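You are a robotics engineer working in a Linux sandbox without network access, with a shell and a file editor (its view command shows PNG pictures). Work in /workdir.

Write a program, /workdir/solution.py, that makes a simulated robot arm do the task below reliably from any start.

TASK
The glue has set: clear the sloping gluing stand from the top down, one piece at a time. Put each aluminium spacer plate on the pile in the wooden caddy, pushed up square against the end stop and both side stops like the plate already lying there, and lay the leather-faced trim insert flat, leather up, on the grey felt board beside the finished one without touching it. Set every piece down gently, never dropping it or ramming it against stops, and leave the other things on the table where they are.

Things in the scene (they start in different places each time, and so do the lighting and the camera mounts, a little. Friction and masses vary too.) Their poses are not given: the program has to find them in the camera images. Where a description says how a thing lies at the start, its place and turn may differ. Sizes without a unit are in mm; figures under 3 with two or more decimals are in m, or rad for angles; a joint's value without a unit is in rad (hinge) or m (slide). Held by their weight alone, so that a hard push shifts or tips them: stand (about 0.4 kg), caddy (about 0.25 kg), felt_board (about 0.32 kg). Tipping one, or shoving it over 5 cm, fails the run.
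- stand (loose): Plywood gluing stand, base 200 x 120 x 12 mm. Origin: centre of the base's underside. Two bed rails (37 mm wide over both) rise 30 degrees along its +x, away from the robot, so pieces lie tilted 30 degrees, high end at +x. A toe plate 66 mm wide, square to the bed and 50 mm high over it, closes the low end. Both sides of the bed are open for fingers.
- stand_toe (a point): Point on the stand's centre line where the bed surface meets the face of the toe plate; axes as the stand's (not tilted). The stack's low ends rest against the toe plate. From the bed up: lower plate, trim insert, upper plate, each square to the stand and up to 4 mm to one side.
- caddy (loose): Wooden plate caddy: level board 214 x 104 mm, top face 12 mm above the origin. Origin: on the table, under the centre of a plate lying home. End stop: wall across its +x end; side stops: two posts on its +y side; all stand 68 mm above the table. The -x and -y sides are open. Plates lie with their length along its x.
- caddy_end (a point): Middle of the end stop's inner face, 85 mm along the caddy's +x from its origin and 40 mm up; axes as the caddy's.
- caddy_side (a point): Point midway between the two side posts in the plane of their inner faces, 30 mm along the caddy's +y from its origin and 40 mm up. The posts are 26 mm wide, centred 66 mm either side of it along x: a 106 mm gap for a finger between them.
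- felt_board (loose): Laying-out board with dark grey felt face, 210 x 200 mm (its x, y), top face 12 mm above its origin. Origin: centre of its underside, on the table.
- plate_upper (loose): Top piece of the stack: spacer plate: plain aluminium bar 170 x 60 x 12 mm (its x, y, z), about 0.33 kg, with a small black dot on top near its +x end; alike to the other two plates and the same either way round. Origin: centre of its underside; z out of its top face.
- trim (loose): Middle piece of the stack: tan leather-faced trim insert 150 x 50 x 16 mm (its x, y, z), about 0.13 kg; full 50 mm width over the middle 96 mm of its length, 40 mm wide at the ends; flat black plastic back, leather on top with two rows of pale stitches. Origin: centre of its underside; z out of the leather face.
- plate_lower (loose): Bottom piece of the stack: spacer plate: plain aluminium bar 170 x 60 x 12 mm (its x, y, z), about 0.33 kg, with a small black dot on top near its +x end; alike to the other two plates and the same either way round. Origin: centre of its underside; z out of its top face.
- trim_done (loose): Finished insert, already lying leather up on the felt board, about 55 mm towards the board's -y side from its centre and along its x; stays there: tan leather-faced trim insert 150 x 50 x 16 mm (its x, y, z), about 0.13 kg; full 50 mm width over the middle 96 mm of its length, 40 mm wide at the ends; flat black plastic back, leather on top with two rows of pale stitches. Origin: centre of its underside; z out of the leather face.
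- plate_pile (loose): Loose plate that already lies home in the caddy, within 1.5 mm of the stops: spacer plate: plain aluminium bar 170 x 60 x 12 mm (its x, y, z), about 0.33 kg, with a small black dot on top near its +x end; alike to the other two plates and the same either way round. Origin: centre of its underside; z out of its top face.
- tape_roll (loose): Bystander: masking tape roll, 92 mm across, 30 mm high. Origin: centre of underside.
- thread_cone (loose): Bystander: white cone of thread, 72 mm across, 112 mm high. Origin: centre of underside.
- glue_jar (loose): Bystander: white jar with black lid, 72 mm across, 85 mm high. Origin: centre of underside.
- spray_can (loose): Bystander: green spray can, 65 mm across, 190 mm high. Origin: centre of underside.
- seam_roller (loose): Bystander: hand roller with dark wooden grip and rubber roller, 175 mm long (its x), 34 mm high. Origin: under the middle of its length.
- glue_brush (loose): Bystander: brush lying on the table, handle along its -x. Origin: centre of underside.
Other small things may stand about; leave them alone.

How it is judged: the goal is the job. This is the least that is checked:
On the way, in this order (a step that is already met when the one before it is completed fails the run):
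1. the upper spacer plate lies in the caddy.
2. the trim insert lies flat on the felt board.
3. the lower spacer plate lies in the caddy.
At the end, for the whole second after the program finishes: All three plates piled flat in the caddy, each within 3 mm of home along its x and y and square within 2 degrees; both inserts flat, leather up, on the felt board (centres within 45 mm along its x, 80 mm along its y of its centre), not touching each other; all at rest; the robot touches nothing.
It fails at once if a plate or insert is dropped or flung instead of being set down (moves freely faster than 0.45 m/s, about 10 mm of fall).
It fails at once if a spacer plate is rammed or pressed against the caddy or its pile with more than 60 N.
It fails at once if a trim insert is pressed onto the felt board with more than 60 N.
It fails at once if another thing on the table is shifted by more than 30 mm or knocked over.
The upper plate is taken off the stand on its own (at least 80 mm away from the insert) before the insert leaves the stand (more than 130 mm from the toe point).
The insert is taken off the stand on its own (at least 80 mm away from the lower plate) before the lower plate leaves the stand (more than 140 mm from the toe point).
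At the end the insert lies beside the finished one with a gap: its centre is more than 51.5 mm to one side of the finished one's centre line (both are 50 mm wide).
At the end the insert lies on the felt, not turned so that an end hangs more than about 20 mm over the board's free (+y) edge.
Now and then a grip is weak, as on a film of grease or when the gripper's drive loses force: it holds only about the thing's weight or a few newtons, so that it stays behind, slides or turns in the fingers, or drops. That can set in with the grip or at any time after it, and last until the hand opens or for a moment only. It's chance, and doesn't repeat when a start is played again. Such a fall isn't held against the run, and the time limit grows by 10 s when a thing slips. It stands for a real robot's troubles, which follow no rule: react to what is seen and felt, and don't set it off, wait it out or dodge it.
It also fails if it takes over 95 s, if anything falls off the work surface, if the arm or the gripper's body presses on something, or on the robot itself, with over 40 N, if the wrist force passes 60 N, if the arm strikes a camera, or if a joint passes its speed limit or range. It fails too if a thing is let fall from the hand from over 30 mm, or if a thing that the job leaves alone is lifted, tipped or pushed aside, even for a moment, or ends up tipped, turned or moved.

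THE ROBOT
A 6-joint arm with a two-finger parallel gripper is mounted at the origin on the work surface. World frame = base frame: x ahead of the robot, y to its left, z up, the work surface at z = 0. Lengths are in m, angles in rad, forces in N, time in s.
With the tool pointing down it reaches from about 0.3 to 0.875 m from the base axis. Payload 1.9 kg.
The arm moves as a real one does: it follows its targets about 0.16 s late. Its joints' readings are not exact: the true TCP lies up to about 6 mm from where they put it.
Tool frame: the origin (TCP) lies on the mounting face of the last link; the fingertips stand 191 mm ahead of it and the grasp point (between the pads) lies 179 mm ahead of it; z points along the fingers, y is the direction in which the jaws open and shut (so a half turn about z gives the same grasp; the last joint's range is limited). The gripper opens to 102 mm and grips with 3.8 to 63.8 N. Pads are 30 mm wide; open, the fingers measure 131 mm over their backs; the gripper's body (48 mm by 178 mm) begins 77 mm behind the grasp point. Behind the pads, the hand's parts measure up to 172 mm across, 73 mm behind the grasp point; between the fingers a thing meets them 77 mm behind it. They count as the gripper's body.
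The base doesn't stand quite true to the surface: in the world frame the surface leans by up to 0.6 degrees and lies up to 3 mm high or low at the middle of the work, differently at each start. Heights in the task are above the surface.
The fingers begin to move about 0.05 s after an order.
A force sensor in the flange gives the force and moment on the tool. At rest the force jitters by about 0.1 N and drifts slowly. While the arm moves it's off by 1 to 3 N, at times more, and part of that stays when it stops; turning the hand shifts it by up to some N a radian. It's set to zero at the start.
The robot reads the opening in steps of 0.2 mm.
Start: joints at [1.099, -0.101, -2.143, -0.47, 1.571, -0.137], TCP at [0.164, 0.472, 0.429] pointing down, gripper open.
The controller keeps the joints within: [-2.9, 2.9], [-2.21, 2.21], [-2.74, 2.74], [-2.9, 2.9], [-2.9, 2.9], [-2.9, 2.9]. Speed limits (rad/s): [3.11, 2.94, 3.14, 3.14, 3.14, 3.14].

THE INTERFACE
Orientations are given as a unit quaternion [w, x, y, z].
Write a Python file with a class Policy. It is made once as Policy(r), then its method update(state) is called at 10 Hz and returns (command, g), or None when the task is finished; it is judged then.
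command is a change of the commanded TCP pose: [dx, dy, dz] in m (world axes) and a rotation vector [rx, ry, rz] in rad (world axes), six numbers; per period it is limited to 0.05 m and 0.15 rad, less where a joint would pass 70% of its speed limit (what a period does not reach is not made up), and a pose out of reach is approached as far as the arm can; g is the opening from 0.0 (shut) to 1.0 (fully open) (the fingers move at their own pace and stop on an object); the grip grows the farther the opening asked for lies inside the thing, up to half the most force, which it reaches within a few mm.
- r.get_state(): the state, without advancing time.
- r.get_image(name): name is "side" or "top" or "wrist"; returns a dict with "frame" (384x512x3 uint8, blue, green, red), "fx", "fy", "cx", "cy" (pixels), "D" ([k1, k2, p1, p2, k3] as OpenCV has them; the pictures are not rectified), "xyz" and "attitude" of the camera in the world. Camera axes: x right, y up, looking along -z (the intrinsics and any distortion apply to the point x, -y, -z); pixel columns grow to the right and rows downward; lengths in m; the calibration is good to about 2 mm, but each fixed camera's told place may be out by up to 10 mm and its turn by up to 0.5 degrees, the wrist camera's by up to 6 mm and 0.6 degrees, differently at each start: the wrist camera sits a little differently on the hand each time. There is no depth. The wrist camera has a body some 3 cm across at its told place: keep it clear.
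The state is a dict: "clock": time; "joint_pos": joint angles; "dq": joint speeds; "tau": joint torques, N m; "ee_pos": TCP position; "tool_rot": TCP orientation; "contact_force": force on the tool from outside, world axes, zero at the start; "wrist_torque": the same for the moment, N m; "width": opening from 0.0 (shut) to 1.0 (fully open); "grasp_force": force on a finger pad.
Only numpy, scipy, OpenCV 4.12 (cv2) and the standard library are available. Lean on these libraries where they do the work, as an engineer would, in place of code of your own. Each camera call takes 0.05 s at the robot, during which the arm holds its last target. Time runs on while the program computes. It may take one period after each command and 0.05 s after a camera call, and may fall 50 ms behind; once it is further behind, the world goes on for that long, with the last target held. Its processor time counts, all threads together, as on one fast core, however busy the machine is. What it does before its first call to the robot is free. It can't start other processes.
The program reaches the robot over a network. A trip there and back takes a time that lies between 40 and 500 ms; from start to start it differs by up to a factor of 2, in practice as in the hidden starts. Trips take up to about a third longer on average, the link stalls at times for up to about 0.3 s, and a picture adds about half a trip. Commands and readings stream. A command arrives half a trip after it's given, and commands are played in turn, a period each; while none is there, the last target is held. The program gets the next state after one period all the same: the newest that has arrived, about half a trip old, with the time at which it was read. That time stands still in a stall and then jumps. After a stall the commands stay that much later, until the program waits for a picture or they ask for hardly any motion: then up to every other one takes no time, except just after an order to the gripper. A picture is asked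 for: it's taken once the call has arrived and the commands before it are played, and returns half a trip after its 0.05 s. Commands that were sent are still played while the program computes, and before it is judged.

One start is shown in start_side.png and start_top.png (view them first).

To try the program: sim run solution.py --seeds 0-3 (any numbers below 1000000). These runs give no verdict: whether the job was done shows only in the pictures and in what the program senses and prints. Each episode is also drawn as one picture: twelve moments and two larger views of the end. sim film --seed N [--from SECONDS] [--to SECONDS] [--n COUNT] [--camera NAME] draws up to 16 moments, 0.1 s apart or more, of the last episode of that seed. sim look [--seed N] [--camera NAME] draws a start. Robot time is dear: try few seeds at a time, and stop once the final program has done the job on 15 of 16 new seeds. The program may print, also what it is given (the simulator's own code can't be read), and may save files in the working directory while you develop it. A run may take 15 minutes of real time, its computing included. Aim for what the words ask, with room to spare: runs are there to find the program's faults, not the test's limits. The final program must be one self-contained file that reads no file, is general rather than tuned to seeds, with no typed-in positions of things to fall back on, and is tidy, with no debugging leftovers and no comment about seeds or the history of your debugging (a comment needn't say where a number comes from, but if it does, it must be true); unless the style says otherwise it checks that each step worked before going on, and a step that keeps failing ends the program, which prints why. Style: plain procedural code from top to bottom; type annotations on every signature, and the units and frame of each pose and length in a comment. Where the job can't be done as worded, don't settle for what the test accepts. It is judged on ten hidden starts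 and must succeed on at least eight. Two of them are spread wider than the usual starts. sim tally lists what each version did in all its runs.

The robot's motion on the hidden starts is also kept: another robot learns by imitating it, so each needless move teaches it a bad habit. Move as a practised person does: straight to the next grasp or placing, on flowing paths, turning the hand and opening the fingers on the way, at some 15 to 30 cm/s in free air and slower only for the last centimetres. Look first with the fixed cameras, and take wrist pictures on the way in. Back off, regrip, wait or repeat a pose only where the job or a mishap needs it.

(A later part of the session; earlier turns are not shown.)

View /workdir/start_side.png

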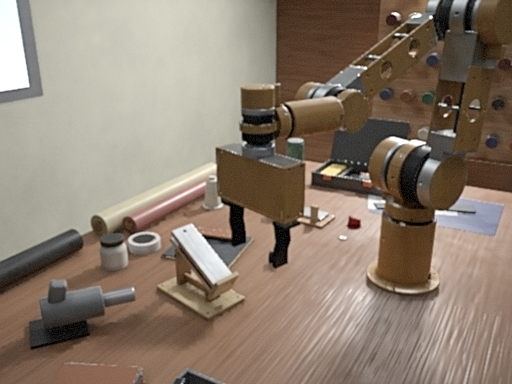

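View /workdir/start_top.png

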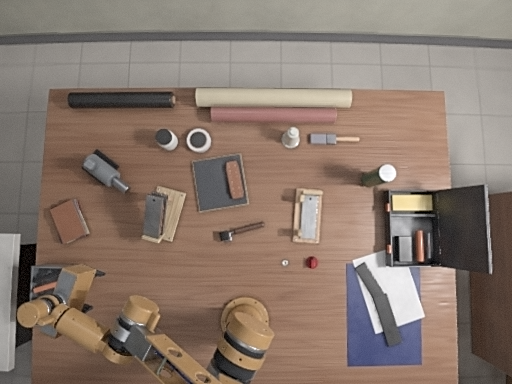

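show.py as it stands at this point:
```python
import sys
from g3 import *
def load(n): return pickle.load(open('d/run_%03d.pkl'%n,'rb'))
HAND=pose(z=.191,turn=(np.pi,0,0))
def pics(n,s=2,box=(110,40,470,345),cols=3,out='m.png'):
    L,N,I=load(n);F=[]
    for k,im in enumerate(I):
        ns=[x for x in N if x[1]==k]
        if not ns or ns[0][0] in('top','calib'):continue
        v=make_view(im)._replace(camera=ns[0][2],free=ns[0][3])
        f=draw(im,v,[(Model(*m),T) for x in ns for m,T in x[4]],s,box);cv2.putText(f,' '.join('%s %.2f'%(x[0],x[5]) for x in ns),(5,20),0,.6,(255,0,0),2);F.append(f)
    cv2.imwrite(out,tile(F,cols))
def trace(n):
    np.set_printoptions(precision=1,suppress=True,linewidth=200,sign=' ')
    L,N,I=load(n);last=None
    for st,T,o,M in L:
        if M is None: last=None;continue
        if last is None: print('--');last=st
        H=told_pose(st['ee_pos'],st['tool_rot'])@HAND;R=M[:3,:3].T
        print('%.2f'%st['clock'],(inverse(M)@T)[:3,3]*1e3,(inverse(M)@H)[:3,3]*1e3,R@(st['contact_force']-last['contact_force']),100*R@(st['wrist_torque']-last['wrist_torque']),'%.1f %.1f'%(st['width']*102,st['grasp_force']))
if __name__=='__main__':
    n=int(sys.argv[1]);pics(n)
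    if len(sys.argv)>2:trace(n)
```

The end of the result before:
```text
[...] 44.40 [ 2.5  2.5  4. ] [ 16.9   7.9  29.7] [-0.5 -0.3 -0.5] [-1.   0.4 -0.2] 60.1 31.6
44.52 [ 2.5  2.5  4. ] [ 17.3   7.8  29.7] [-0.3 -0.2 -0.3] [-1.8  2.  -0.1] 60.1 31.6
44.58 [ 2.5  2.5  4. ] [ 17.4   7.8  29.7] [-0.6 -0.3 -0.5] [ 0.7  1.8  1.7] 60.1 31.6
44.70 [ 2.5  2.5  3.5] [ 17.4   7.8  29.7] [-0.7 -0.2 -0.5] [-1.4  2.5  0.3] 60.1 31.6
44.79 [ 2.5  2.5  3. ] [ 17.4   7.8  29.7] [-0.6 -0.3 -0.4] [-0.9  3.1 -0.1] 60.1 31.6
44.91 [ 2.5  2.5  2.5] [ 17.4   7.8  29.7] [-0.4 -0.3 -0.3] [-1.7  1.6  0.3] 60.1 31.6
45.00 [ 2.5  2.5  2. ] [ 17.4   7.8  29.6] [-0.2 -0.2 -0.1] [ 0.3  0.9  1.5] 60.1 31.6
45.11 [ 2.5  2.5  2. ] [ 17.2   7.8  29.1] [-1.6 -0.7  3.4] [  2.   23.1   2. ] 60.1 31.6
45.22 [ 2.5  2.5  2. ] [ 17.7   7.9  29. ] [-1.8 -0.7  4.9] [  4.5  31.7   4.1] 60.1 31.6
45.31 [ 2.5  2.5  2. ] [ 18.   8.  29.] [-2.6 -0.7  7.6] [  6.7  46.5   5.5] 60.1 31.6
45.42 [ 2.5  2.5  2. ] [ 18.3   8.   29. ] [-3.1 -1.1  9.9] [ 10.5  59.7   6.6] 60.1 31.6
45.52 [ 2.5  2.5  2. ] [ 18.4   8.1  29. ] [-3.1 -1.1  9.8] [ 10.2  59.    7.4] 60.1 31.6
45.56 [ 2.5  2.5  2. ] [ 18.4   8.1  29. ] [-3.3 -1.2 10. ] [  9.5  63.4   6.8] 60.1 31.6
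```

```bash
cd /workdir; cat > t1.py <<'E'
from show import *
np.set_printoptions(precision=1,suppress=True,linewidth=200,sign=' ')
L,N,I=load(int(sys.argv[1]))
for st,T,o,M in L:
    if not float(sys.argv[2])<=st['clock']<=float(sys.argv[3]):continue
    H=told_pose(st['ee_pos'],st['tool_rot'])@HAND
    print('%.2f'%st['clock'],T[:3,3]*1e3,(H-T)[:3,3]*1e3,turn_of(H@inverse(T))/DEG,st['contact_force'],'%.0f %.1f %.1f'%(o*1e3,st['width']*102,st['grasp_force']))
E
python3 t1.py 0 0 7.5
```

View /workdir/m.png

```text
0.00 [ 165.2  469.7  238. ] [-1.   2.4  0.2] [-0.   0.1  0.3] [ 0.  0.  0.] 90 101.9 0.0
0.57 [ 170.2  457.4  237.2] [-6.  14.6  1. ] [-0.3  0.5  1.6] [-0.1 -0.3 -0.1] 90 101.9 0.0
0.69 [ 179.3  435.4  235.7] [-15.1  36.7   2.7] [-0.7  1.4  3.9] [-0.4  0.2 -0.1] 90 96.1 0.0
0.77 [ 189.5  410.7  234. ] [-25.   60.7   4.7] [-1.1  2.2  6.5] [-1.   0.8  0.6] 90 91.2 0.0
0.87 [ 199.7  386.   232.3] [-32.8  78.9   5.3] [-1.5  2.9  8.5] [-0.4  0.1 -0.6] 90 90.2 0.0
0.97 [ 209.9  361.4  230.6] [-38.3  92.4   6.2] [-1.8  3.4  9.9] [-1.1  0.7 -0.6] 90 90.0 0.0
1.09 [ 220.1  336.7  228.9] [-38.3  92.7   6.2] [-1.8  3.5 10. ] [ 0.1  0.8  0.1] 90 90.0 0.0
1.17 [ 230.3  312.   227.2] [-41.   99.9   7.3] [-1.9  3.7 10.8] [ 1.1  0.3 -0.4] 90 90.0 0.0
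1.28 [ 240.4  287.3  225.5] [-39.3  96.3   7.7] [-1.8  3.5 10.3] [ 0.1  0.3  0.8] 90 90.0 0.0
1.37 [ 250.6  262.6  223.8] [-40.9 100.5   8.1] [-1.8  3.7 10.8] [ 1.3  2.  -0.3] 90 90.0 0.0
1.47 [ 260.8  238.   222.1] [-40.9 100.5   8.1] [-1.8  3.7 10.8] [ 2.1 -0.2  0.3] 90 90.0 0.0
1.58 [ 271.   213.3  220.4] [-39.2  96.5   7.8] [-1.8  3.5 10.4] [ 2.4  0.5  1.2] 90 90.0 0.0
1.66 [ 281.2  188.6  218.7] [-41.8 102.7   8.3] [-1.9  3.7 11. ] [ 3.1 -0.5  1.4] 90 90.0 0.0
1.78 [ 291.4  163.9  217. ] [-38.8  96.9   8.4] [-1.7  3.4 10.4] [ 1.2 -0.1  0.7] 90 90.0 0.0
1.88 [ 301.5  139.2  215.3] [-38.6  96.8   8.5] [-1.7  3.3 10.4] [ 3.9 -1.3  0.8] 90 90.0 0.0
1.97 [ 311.7  114.6  213.6] [-40.3 101.    8.8] [-1.8  3.5 10.8] [ 4.7 -2.1  1. ] 90 90.0 0.0
2.08 [ 321.9   89.9  211.9] [-39.   99.3   9.6] [-1.8  3.4 10.6] [ 3.8 -1.8  0.8] 90 90.0 0.0
2.18 [ 332.1   65.2  210.2] [-36.2  98.4  13.2] [-1.8  3.5 10.3] [ 3.1 -1.6  1.1] 90 90.0 0.0
2.27 [ 342.3   40.5  208.5] [-34.9 101.7  17.4] [-1.9  3.9 10.5] [ 5.2 -1.4  2.1] 90 90.0 0.0
2.38 [ 352.5   15.8  206.8] [-32. 103.  23.] [-2.   4.1 10.5] [ 3.8 -2.8  1.8] 90 90.0 0.0
2.47 [362.7  -8.9 205.1] [-30.5 105.8  27.4] [-2.   4.3 10.7] [ 5.1 -2.3  2.1] 90 90.0 0.0
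2.58 [372.8 -33.5 203.5] [-26.5 102.3  30.9] [-2.   4.3 10.2] [ 5.1 -3.1  2.4] 90 90.0 0.0
2.69 [383.  -58.2 201.8] [-24.2 100.5  32.9] [-1.9  4.4 10. ] [ 5.1 -3.5  2. ] 90 90.0 0.0
2.78 [393.2 -82.9 200.1] [-24.5 102.6  33.8] [-1.9  4.6 10.2] [ 7.3 -3.7  0.8] 90 90.0 0.0
2.87 [ 403.4 -107.6  198.4] [-26.5 106.9  33.4] [-1.9  4.8 10.7] [ 6.1 -5.   3.1] 90 90.0 0.0
2.98 [ 413.6 -132.3  196.7] [-25.7 103.3  31.7] [-1.7  4.9 10.2] [ 6.  -5.6  3. ] 90 90.0 0.0
3.09 [ 423.8 -156.9  195. ] [-24.9 101.4  31.6] [-1.6  4.8 10. ] [ 6.4 -3.3  3.3] 90 90.0 0.0
3.17 [ 433.9 -181.6  193.3] [-27.5 107.8  32. ] [-1.7  5.  10.7] [ 5.7 -5.4  2.1] 90 90.0 0.0
3.29 [ 444.1 -206.3  191.6] [-25.1 101.9  31.4] [-1.5  4.9 10.1] [ 6.6 -6.   2.8] 90 90.0 0.0
3.38 [ 454.3 -231.   189.9] [-26.8 106.2  31.6] [-1.5  5.  10.6] [ 5.8 -7.   2.7] 90 90.0 0.0
3.47 [ 464.5 -255.7  188.2] [-27.6 108.5  31.6] [-1.5  5.1 10.8] [ 6.3 -6.4  3.4] 90 90.0 0.0
3.58 [ 474.7 -280.3  186.5] [-25.9 104.6  31.3] [-1.3  4.9 10.4] [ 6.5 -7.2  3.5] 90 90.0 0.0
3.68 [ 483.8 -302.4  185. ] [-24.7 102.2  31.1] [-1.2  4.8 10.1] [ 6.6 -7.7  4. ] 90 90.0 0.0
3.78 [ 488.8 -314.6  184.1] [-19.5  89.8  30.2] [-0.9  4.3  8.8] [ 6.6 -8.5  4.8] 90 90.0 0.0
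3.89 [ 489.8 -317.   184. ] [-9.3 65.7 28.5] [-0.4  3.4  6.2] [ 7.  -8.3  3.1] 90 90.0 0.0
3.98 [ 490.5 -317.3  183.1] [-1.1 44.5 27.6] [ 0.   2.6  3.9] [ 5.8 -8.9  5. ] 90 90.0 0.0
4.33 [ 493.8 -318.7  179. ] [ 10.1  11.8  29. ] [ 0.6  1.2  0.4] [ 6.1 -9.3  3.8] 90 90.0 0.0
4.43 [ 499.8 -321.2  171.6] [  4.9  13.6  37.6] [ 0.5  1.   0.5] [ 5.9 -9.2  3.9] 90 90.0 0.0
4.53 [ 506.8 -324.1  163. ] [-1.3 15.7 45.7] [ 0.4  0.9  0.6] [ 6.1 -8.9  4.3] 90 90.0 0.0
4.63 [ 513.7 -327.   154.4] [-5.6 17.  51.2] [ 0.4  0.8  0.7] [ 6.1 -9.2  4.7] 90 90.0 0.0
4.73 [ 520.2 -329.6  146.1] [-7.4 17.7 53.3] [ 0.4  0.9  0.7] [  6.4 -10.    5.4] 90 90.0 0.0
4.83 [ 525.2 -331.5  138.9] [-6.3 17.3 51.8] [ 0.5  1.   0.7] [ 6.3 -9.7  4.3] 90 90.0 0.0
4.92 [ 528.7 -332.6  132.9] [-4.1 16.2 49.5] [ 0.7  1.1  0.6] [ 6.5 -9.5  4.7] 90 90.0 0.0
5.00 [ 531.5 -333.4  127.8] [-2.4 15.2 48.6] [ 0.7  1.2  0.5] [  6.6 -10.1   4.5] 90 90.0 0.0
5.12 [ 533.  -333.9  125.1] [  2.9  13.   42.7] [ 0.8  1.2  0.3] [ 5.6 -9.8  4.3] 90 90.0 0.0
5.22 [ 533.3 -334.   124.5] [  7.4  11.3  35.6] [ 0.8  1.2  0.3] [  7.  -10.4   4.5] 90 90.0 0.0
5.33 [ 533.3 -334.   124.5] [ 11.1  10.2  29.7] [ 0.8  1.2  0.2] [ 6.4 -9.7  4. ] 90 90.0 0.0
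5.42 [ 533.3 -334.   124.5] [ 13.    9.6  26.5] [ 0.8  1.2  0.2] [ 6.2 -9.5  3.9] 50 90.0 0.0
5.53 [ 533.3 -334.   124.5] [ 14.5   9.2  24.3] [ 0.8  1.2  0.2] [  6.4 -10.    4.3] 50 90.0 0.0
5.61 [ 533.3 -334.   124.5] [ 14.9   9.   24.2] [ 0.8  1.1  0.2] [ 6.3 -9.6  4.6] 50 89.6 0.0
5.71 [ 533.3 -334.   124.5] [ 15.1   8.8  24.5] [ 0.7  1.1  0.2] [  6.4 -10.    4.5] 50 69.2 0.0
5.83 [ 533.3 -334.   124.5] [ 15.2   8.8  24.5] [ 0.7  1.1  0.2] [ 6.3 -9.9  4.3] 50 51.7 0.0
5.92 [ 533.3 -334.   124.5] [ 15.2   8.8  24.2] [ 0.7  1.1  0.2] [ 6.6 -9.8  4.6] 50 50.2 0.0
6.03 [ 533.3 -334.   124.5] [ 15.2   8.8  24. ] [ 0.7  1.1  0.2] [ 6.4 -9.7  4.5] 50 50.0 0.0
6.13 [ 533.3 -334.   124.5] [ 15.2   8.9  23.9] [ 0.7  1.1  0.2] [ 6.2 -9.8  4.4] 50 50.0 0.0
6.23 [ 533.1 -333.9  125.2] [ 15.3   8.8  23.1] [ 0.8  1.1  0.2] [ 6.3 -9.8  4.5] 50 50.0 0.0
6.33 [ 532.2 -333.7  128.9] [ 16.3   8.6  19.4] [ 0.8  1.1  0.2] [  6.4 -10.    4.4] 50 50.0 0.0
6.42 [ 529.  -332.8  137.7] [ 19.5   7.7  10.5] [ 0.8  1.2  0.2] [ 6.4 -9.7  4.2] 50 50.0 0.0
6.53 [ 522.5 -331.   151.5] [26.   5.9 -3.1] [ 0.8  1.2  0.3] [ 6.2 -9.9  3.7] 50 50.0 0.0
6.62 [ 515.5 -326.7  165.9] [ 32.8   1.7 -15.7] [ 0.8  1.1  0.3] [ 6.3 -9.9  3.9] 50 50.0 0.0
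6.71 [ 512.6 -312.7  173.5] [ 34.2 -11.2 -19.6] [ 0.8  0.5 -0.3] [ 7.5 -9.7  3.7] 50 50.0 0.0
6.82 [ 514.3 -288.5  173.9] [ 28.2 -34.   -9.4] [ 0.7 -0.8 -1.4] [  7.  -10.3   3.1] 50 50.0 0.0
6.93 [ 517.3 -261.5  172.2] [ 18.4 -58.    8.5] [ 0.5 -2.4 -2.6] [  6.3 -10.4   4.7] 50 50.0 0.0
7.03 [ 520.2 -234.5  170.5] [ 10.4 -77.6  22.4] [ 0.2 -3.6 -3.7] [  6.7 -12.1   4.7] 50 50.0 0.0
7.13 [ 523.2 -207.5  168.8] [  6.1 -88.   29.9] [ 0.1 -4.3 -4.3] [  5.4 -10.4   5.7] 50 50.0 0.0
7.22 [ 526.2 -180.4  167.1] [  4.7 -93.1  32. ] [ 0.2 -4.6 -4.6] [  6.6 -10.    4. ] 50 50.0 0.0
7.30 [ 529.2 -153.4  165.4] [   3.8 -100.2   32.6] [ 0.2 -5.  -4.9] [  6.5 -10.1   3.4] 50 50.0 0.0
7.42 [ 532.2 -126.4  163.7] [  4.5 -93.5  32.2] [ 0.2 -4.6 -4.5] [ 5.9 -8.6  3.7] 50 50.0 0.0
```

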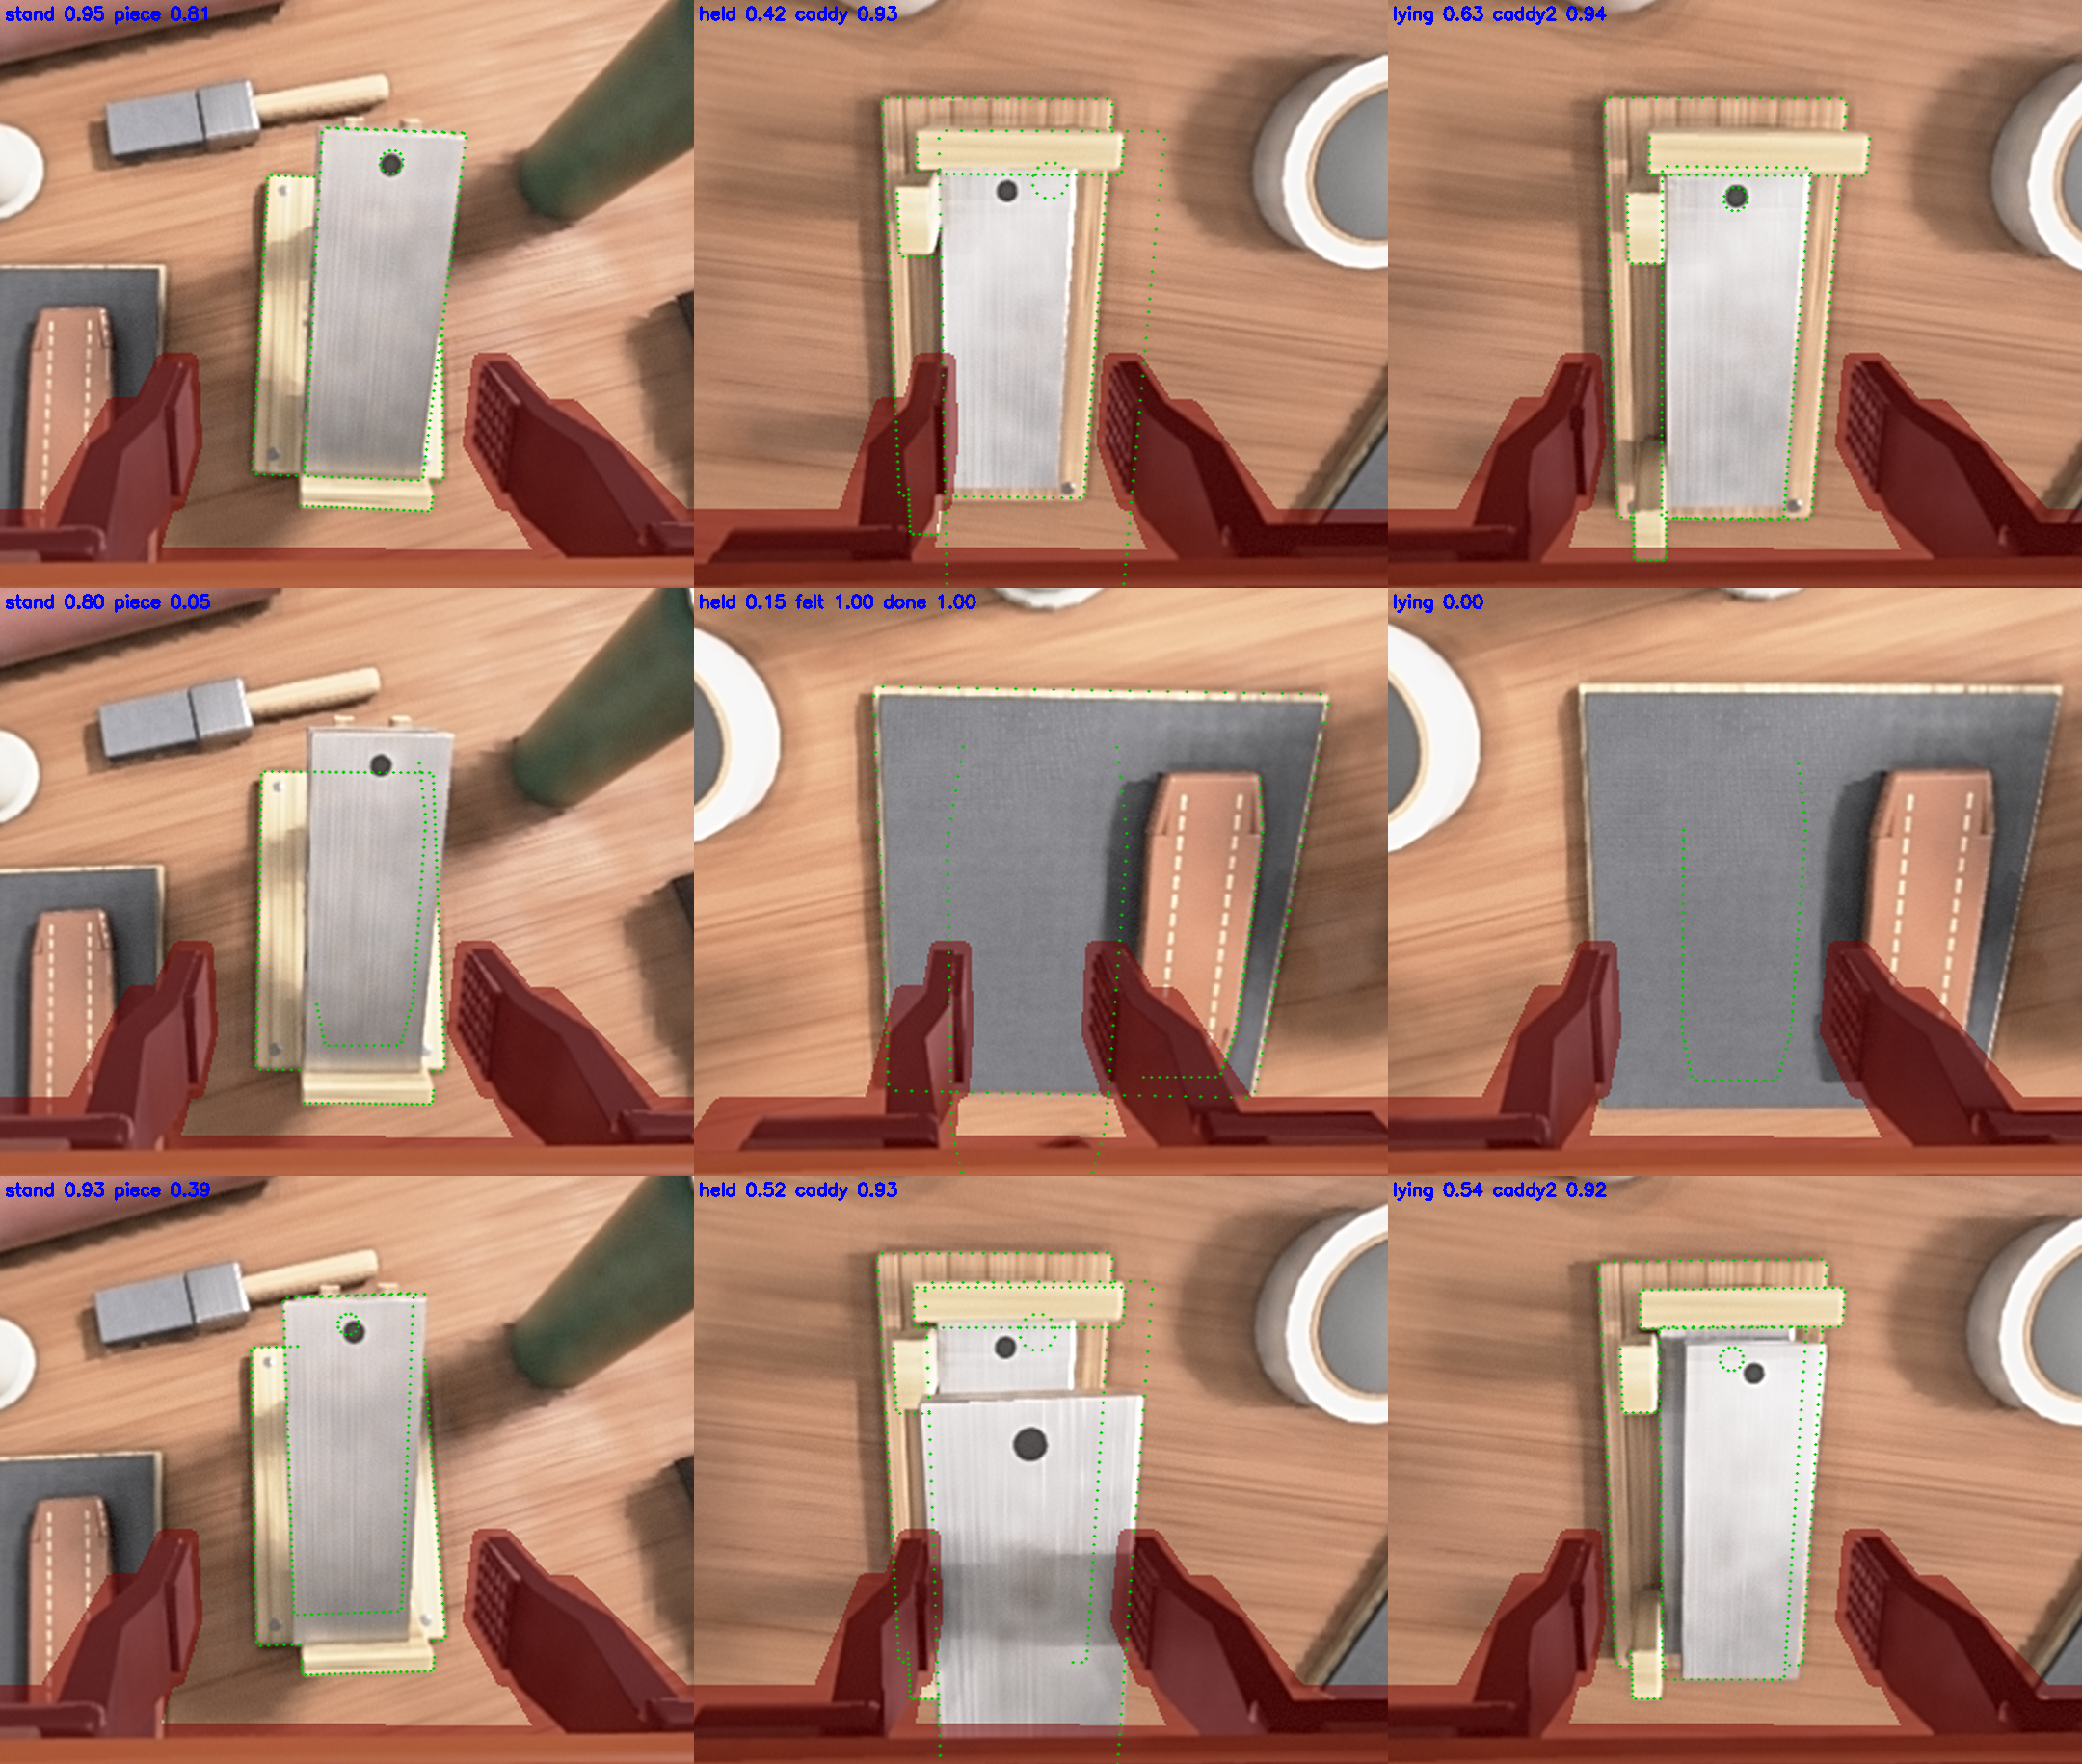

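```bash
cd /workdir; cat > k1.py <<'E'
from show import *
from scipy.optimize import least_squares
S=[l[0] for l in load(0)[0]][::3]+L[::2]
Q=np.array([s['joint_pos'] for s in S]);T=np.array([told_pose(s['ee_pos'],s['tool_rot']) for s in S]);print(Q.min(0),Q.max(0))
def fk(q,p):
    A=pose(turn=(0,0,q[0]))@pose(p[0],0,p[1],(0,q[1],0))@pose(p[2],0,p[3],(0,-q[2],0))@pose(p[4],p[5],p[6],(0,q[3],0))@pose(p[7],0,p[8],(q[4]-np.pi/2,0,0))
    return A
for s in S[::40]: print(s['joint_pos'],s['ee_pos'],Ro.from_matrix((pose(turn=(0,0,-s['joint_pos'][0]))@told_pose(s['ee_pos'],s['tool_rot']))[:3,:3]).apply([0,0,1]),s['joint_pos'][1]-s['joint_pos'][2]+s['joint_pos'][3])
# linear fit of the radial/vertical position
rad=np.cos(Q[:,0])*T[:,0,3]+np.sin(Q[:,0])*T[:,1,3];lat=-np.sin(Q[:,0])*T[:,0,3]+np.cos(Q[:,0])*T[:,1,3]
z=T[:,:3,2];zr=np.cos(Q[:,0])*z[:,0]+np.sin(Q[:,0])*z[:,1];zl=-np.sin(Q[:,0])*z[:,0]+np.cos(Q[:,0])*z[:,1]
a1=Q[:,1];a2=a1-Q[:,2];a3=a2+Q[:,3]
A=np.c_[np.ones(len(Q)),np.exp(1j*a1),np.exp(1j*a2),np.exp(1j*a3),z[:,2]+1j*zr];b=T[:,2,3]+1j*rad
x=np.linalg.lstsq(A,b,rcond=None)[0];print(x,np.abs(A@x-b).max());print(np.linalg.lstsq(np.c_[0*zl+1,zl],lat,rcond=None)[:2])
R=[]
for i in range(120):
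    im=dict(D['top']);im['frame']=cv2.imread(f'looks/top_{i}.png');s,c,b,q=survey(make_view(im));R.append([np.hypot(*t[:2,3]) for t in (s,c,b)]+[np.hypot(*(s@BED@pose(.075,0,.11+.191))[:2,3])])
print(np.sort(R,0)[[0,1,2,5,60,-2,-1]])
E
python3 k1.py
```

```text
[-0.7706 -0.8663 -2.7403 -2.0907  0.9707 -1.5338] [ 1.099   0.7167 -1.76   -0.4698  2.0045  0.1726]
[ 1.099  -0.1013 -2.1426 -0.4698  1.5708 -0.137 ] [0.1643 0.4722 0.4292] [-0.0008  0.     -1.    ] 1.5715475749166703
[ 0.2608  0.5503 -1.9365 -0.8941  1.5746  0.1281] [0.5765 0.2248 0.252 ] [-0.0219  0.0038 -0.9998] 1.592697886457033
[-0.3161  0.2184 -2.1103 -0.8227  1.5846 -0.0707] [ 0.546  -0.106   0.3525] [ 0.0648  0.0138 -0.9978] 1.5059236115606423
[ 0.0967  0.222  -2.0665 -0.7872  1.5601  0.0336] [0.5539 0.1218 0.3639] [ 0.0694 -0.0107 -0.9975] 1.5013380267177303
[ 0.3362  0.1863 -1.9831 -0.5983  1.5708  0.0741] [0.5192 0.2538 0.3854] [-0.0003  0.     -1.    ] 1.5711058478436788
[ 0.2618  0.4156 -1.9637 -0.8292  1.5842 -1.2608] [0.5655 0.2229 0.3083] [ 0.0207  0.0134 -0.9997] 1.5501180628925473
[-0.7332  0.1962 -2.2999 -1.3707  1.7539 -0.3638] [ 0.4209 -0.2751  0.3968] [ 0.4236  0.182  -0.8874] 1.1254323553182701
[0.287 -0.j 0.3561-0.j 0.3591-0.j 0.2112+0.j 0.0491-0.j] 7.2377686124476805e-16
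(array([0.0683, 0.0491]), array([0.]))
[[0.4855 0.4319 0.4493 0.3361]
 [0.4871 0.4351 0.4698 0.3462]
 [0.4931 0.4501 0.4708 0.3504]
 [0.5057 0.4602 0.4856 0.3586]
 [0.5693 0.5791 0.5779 0.4405]
 [0.6724 0.6681 0.7021 0.5354]
 [0.6823 0.6761 0.7271 0.54  ]]
```

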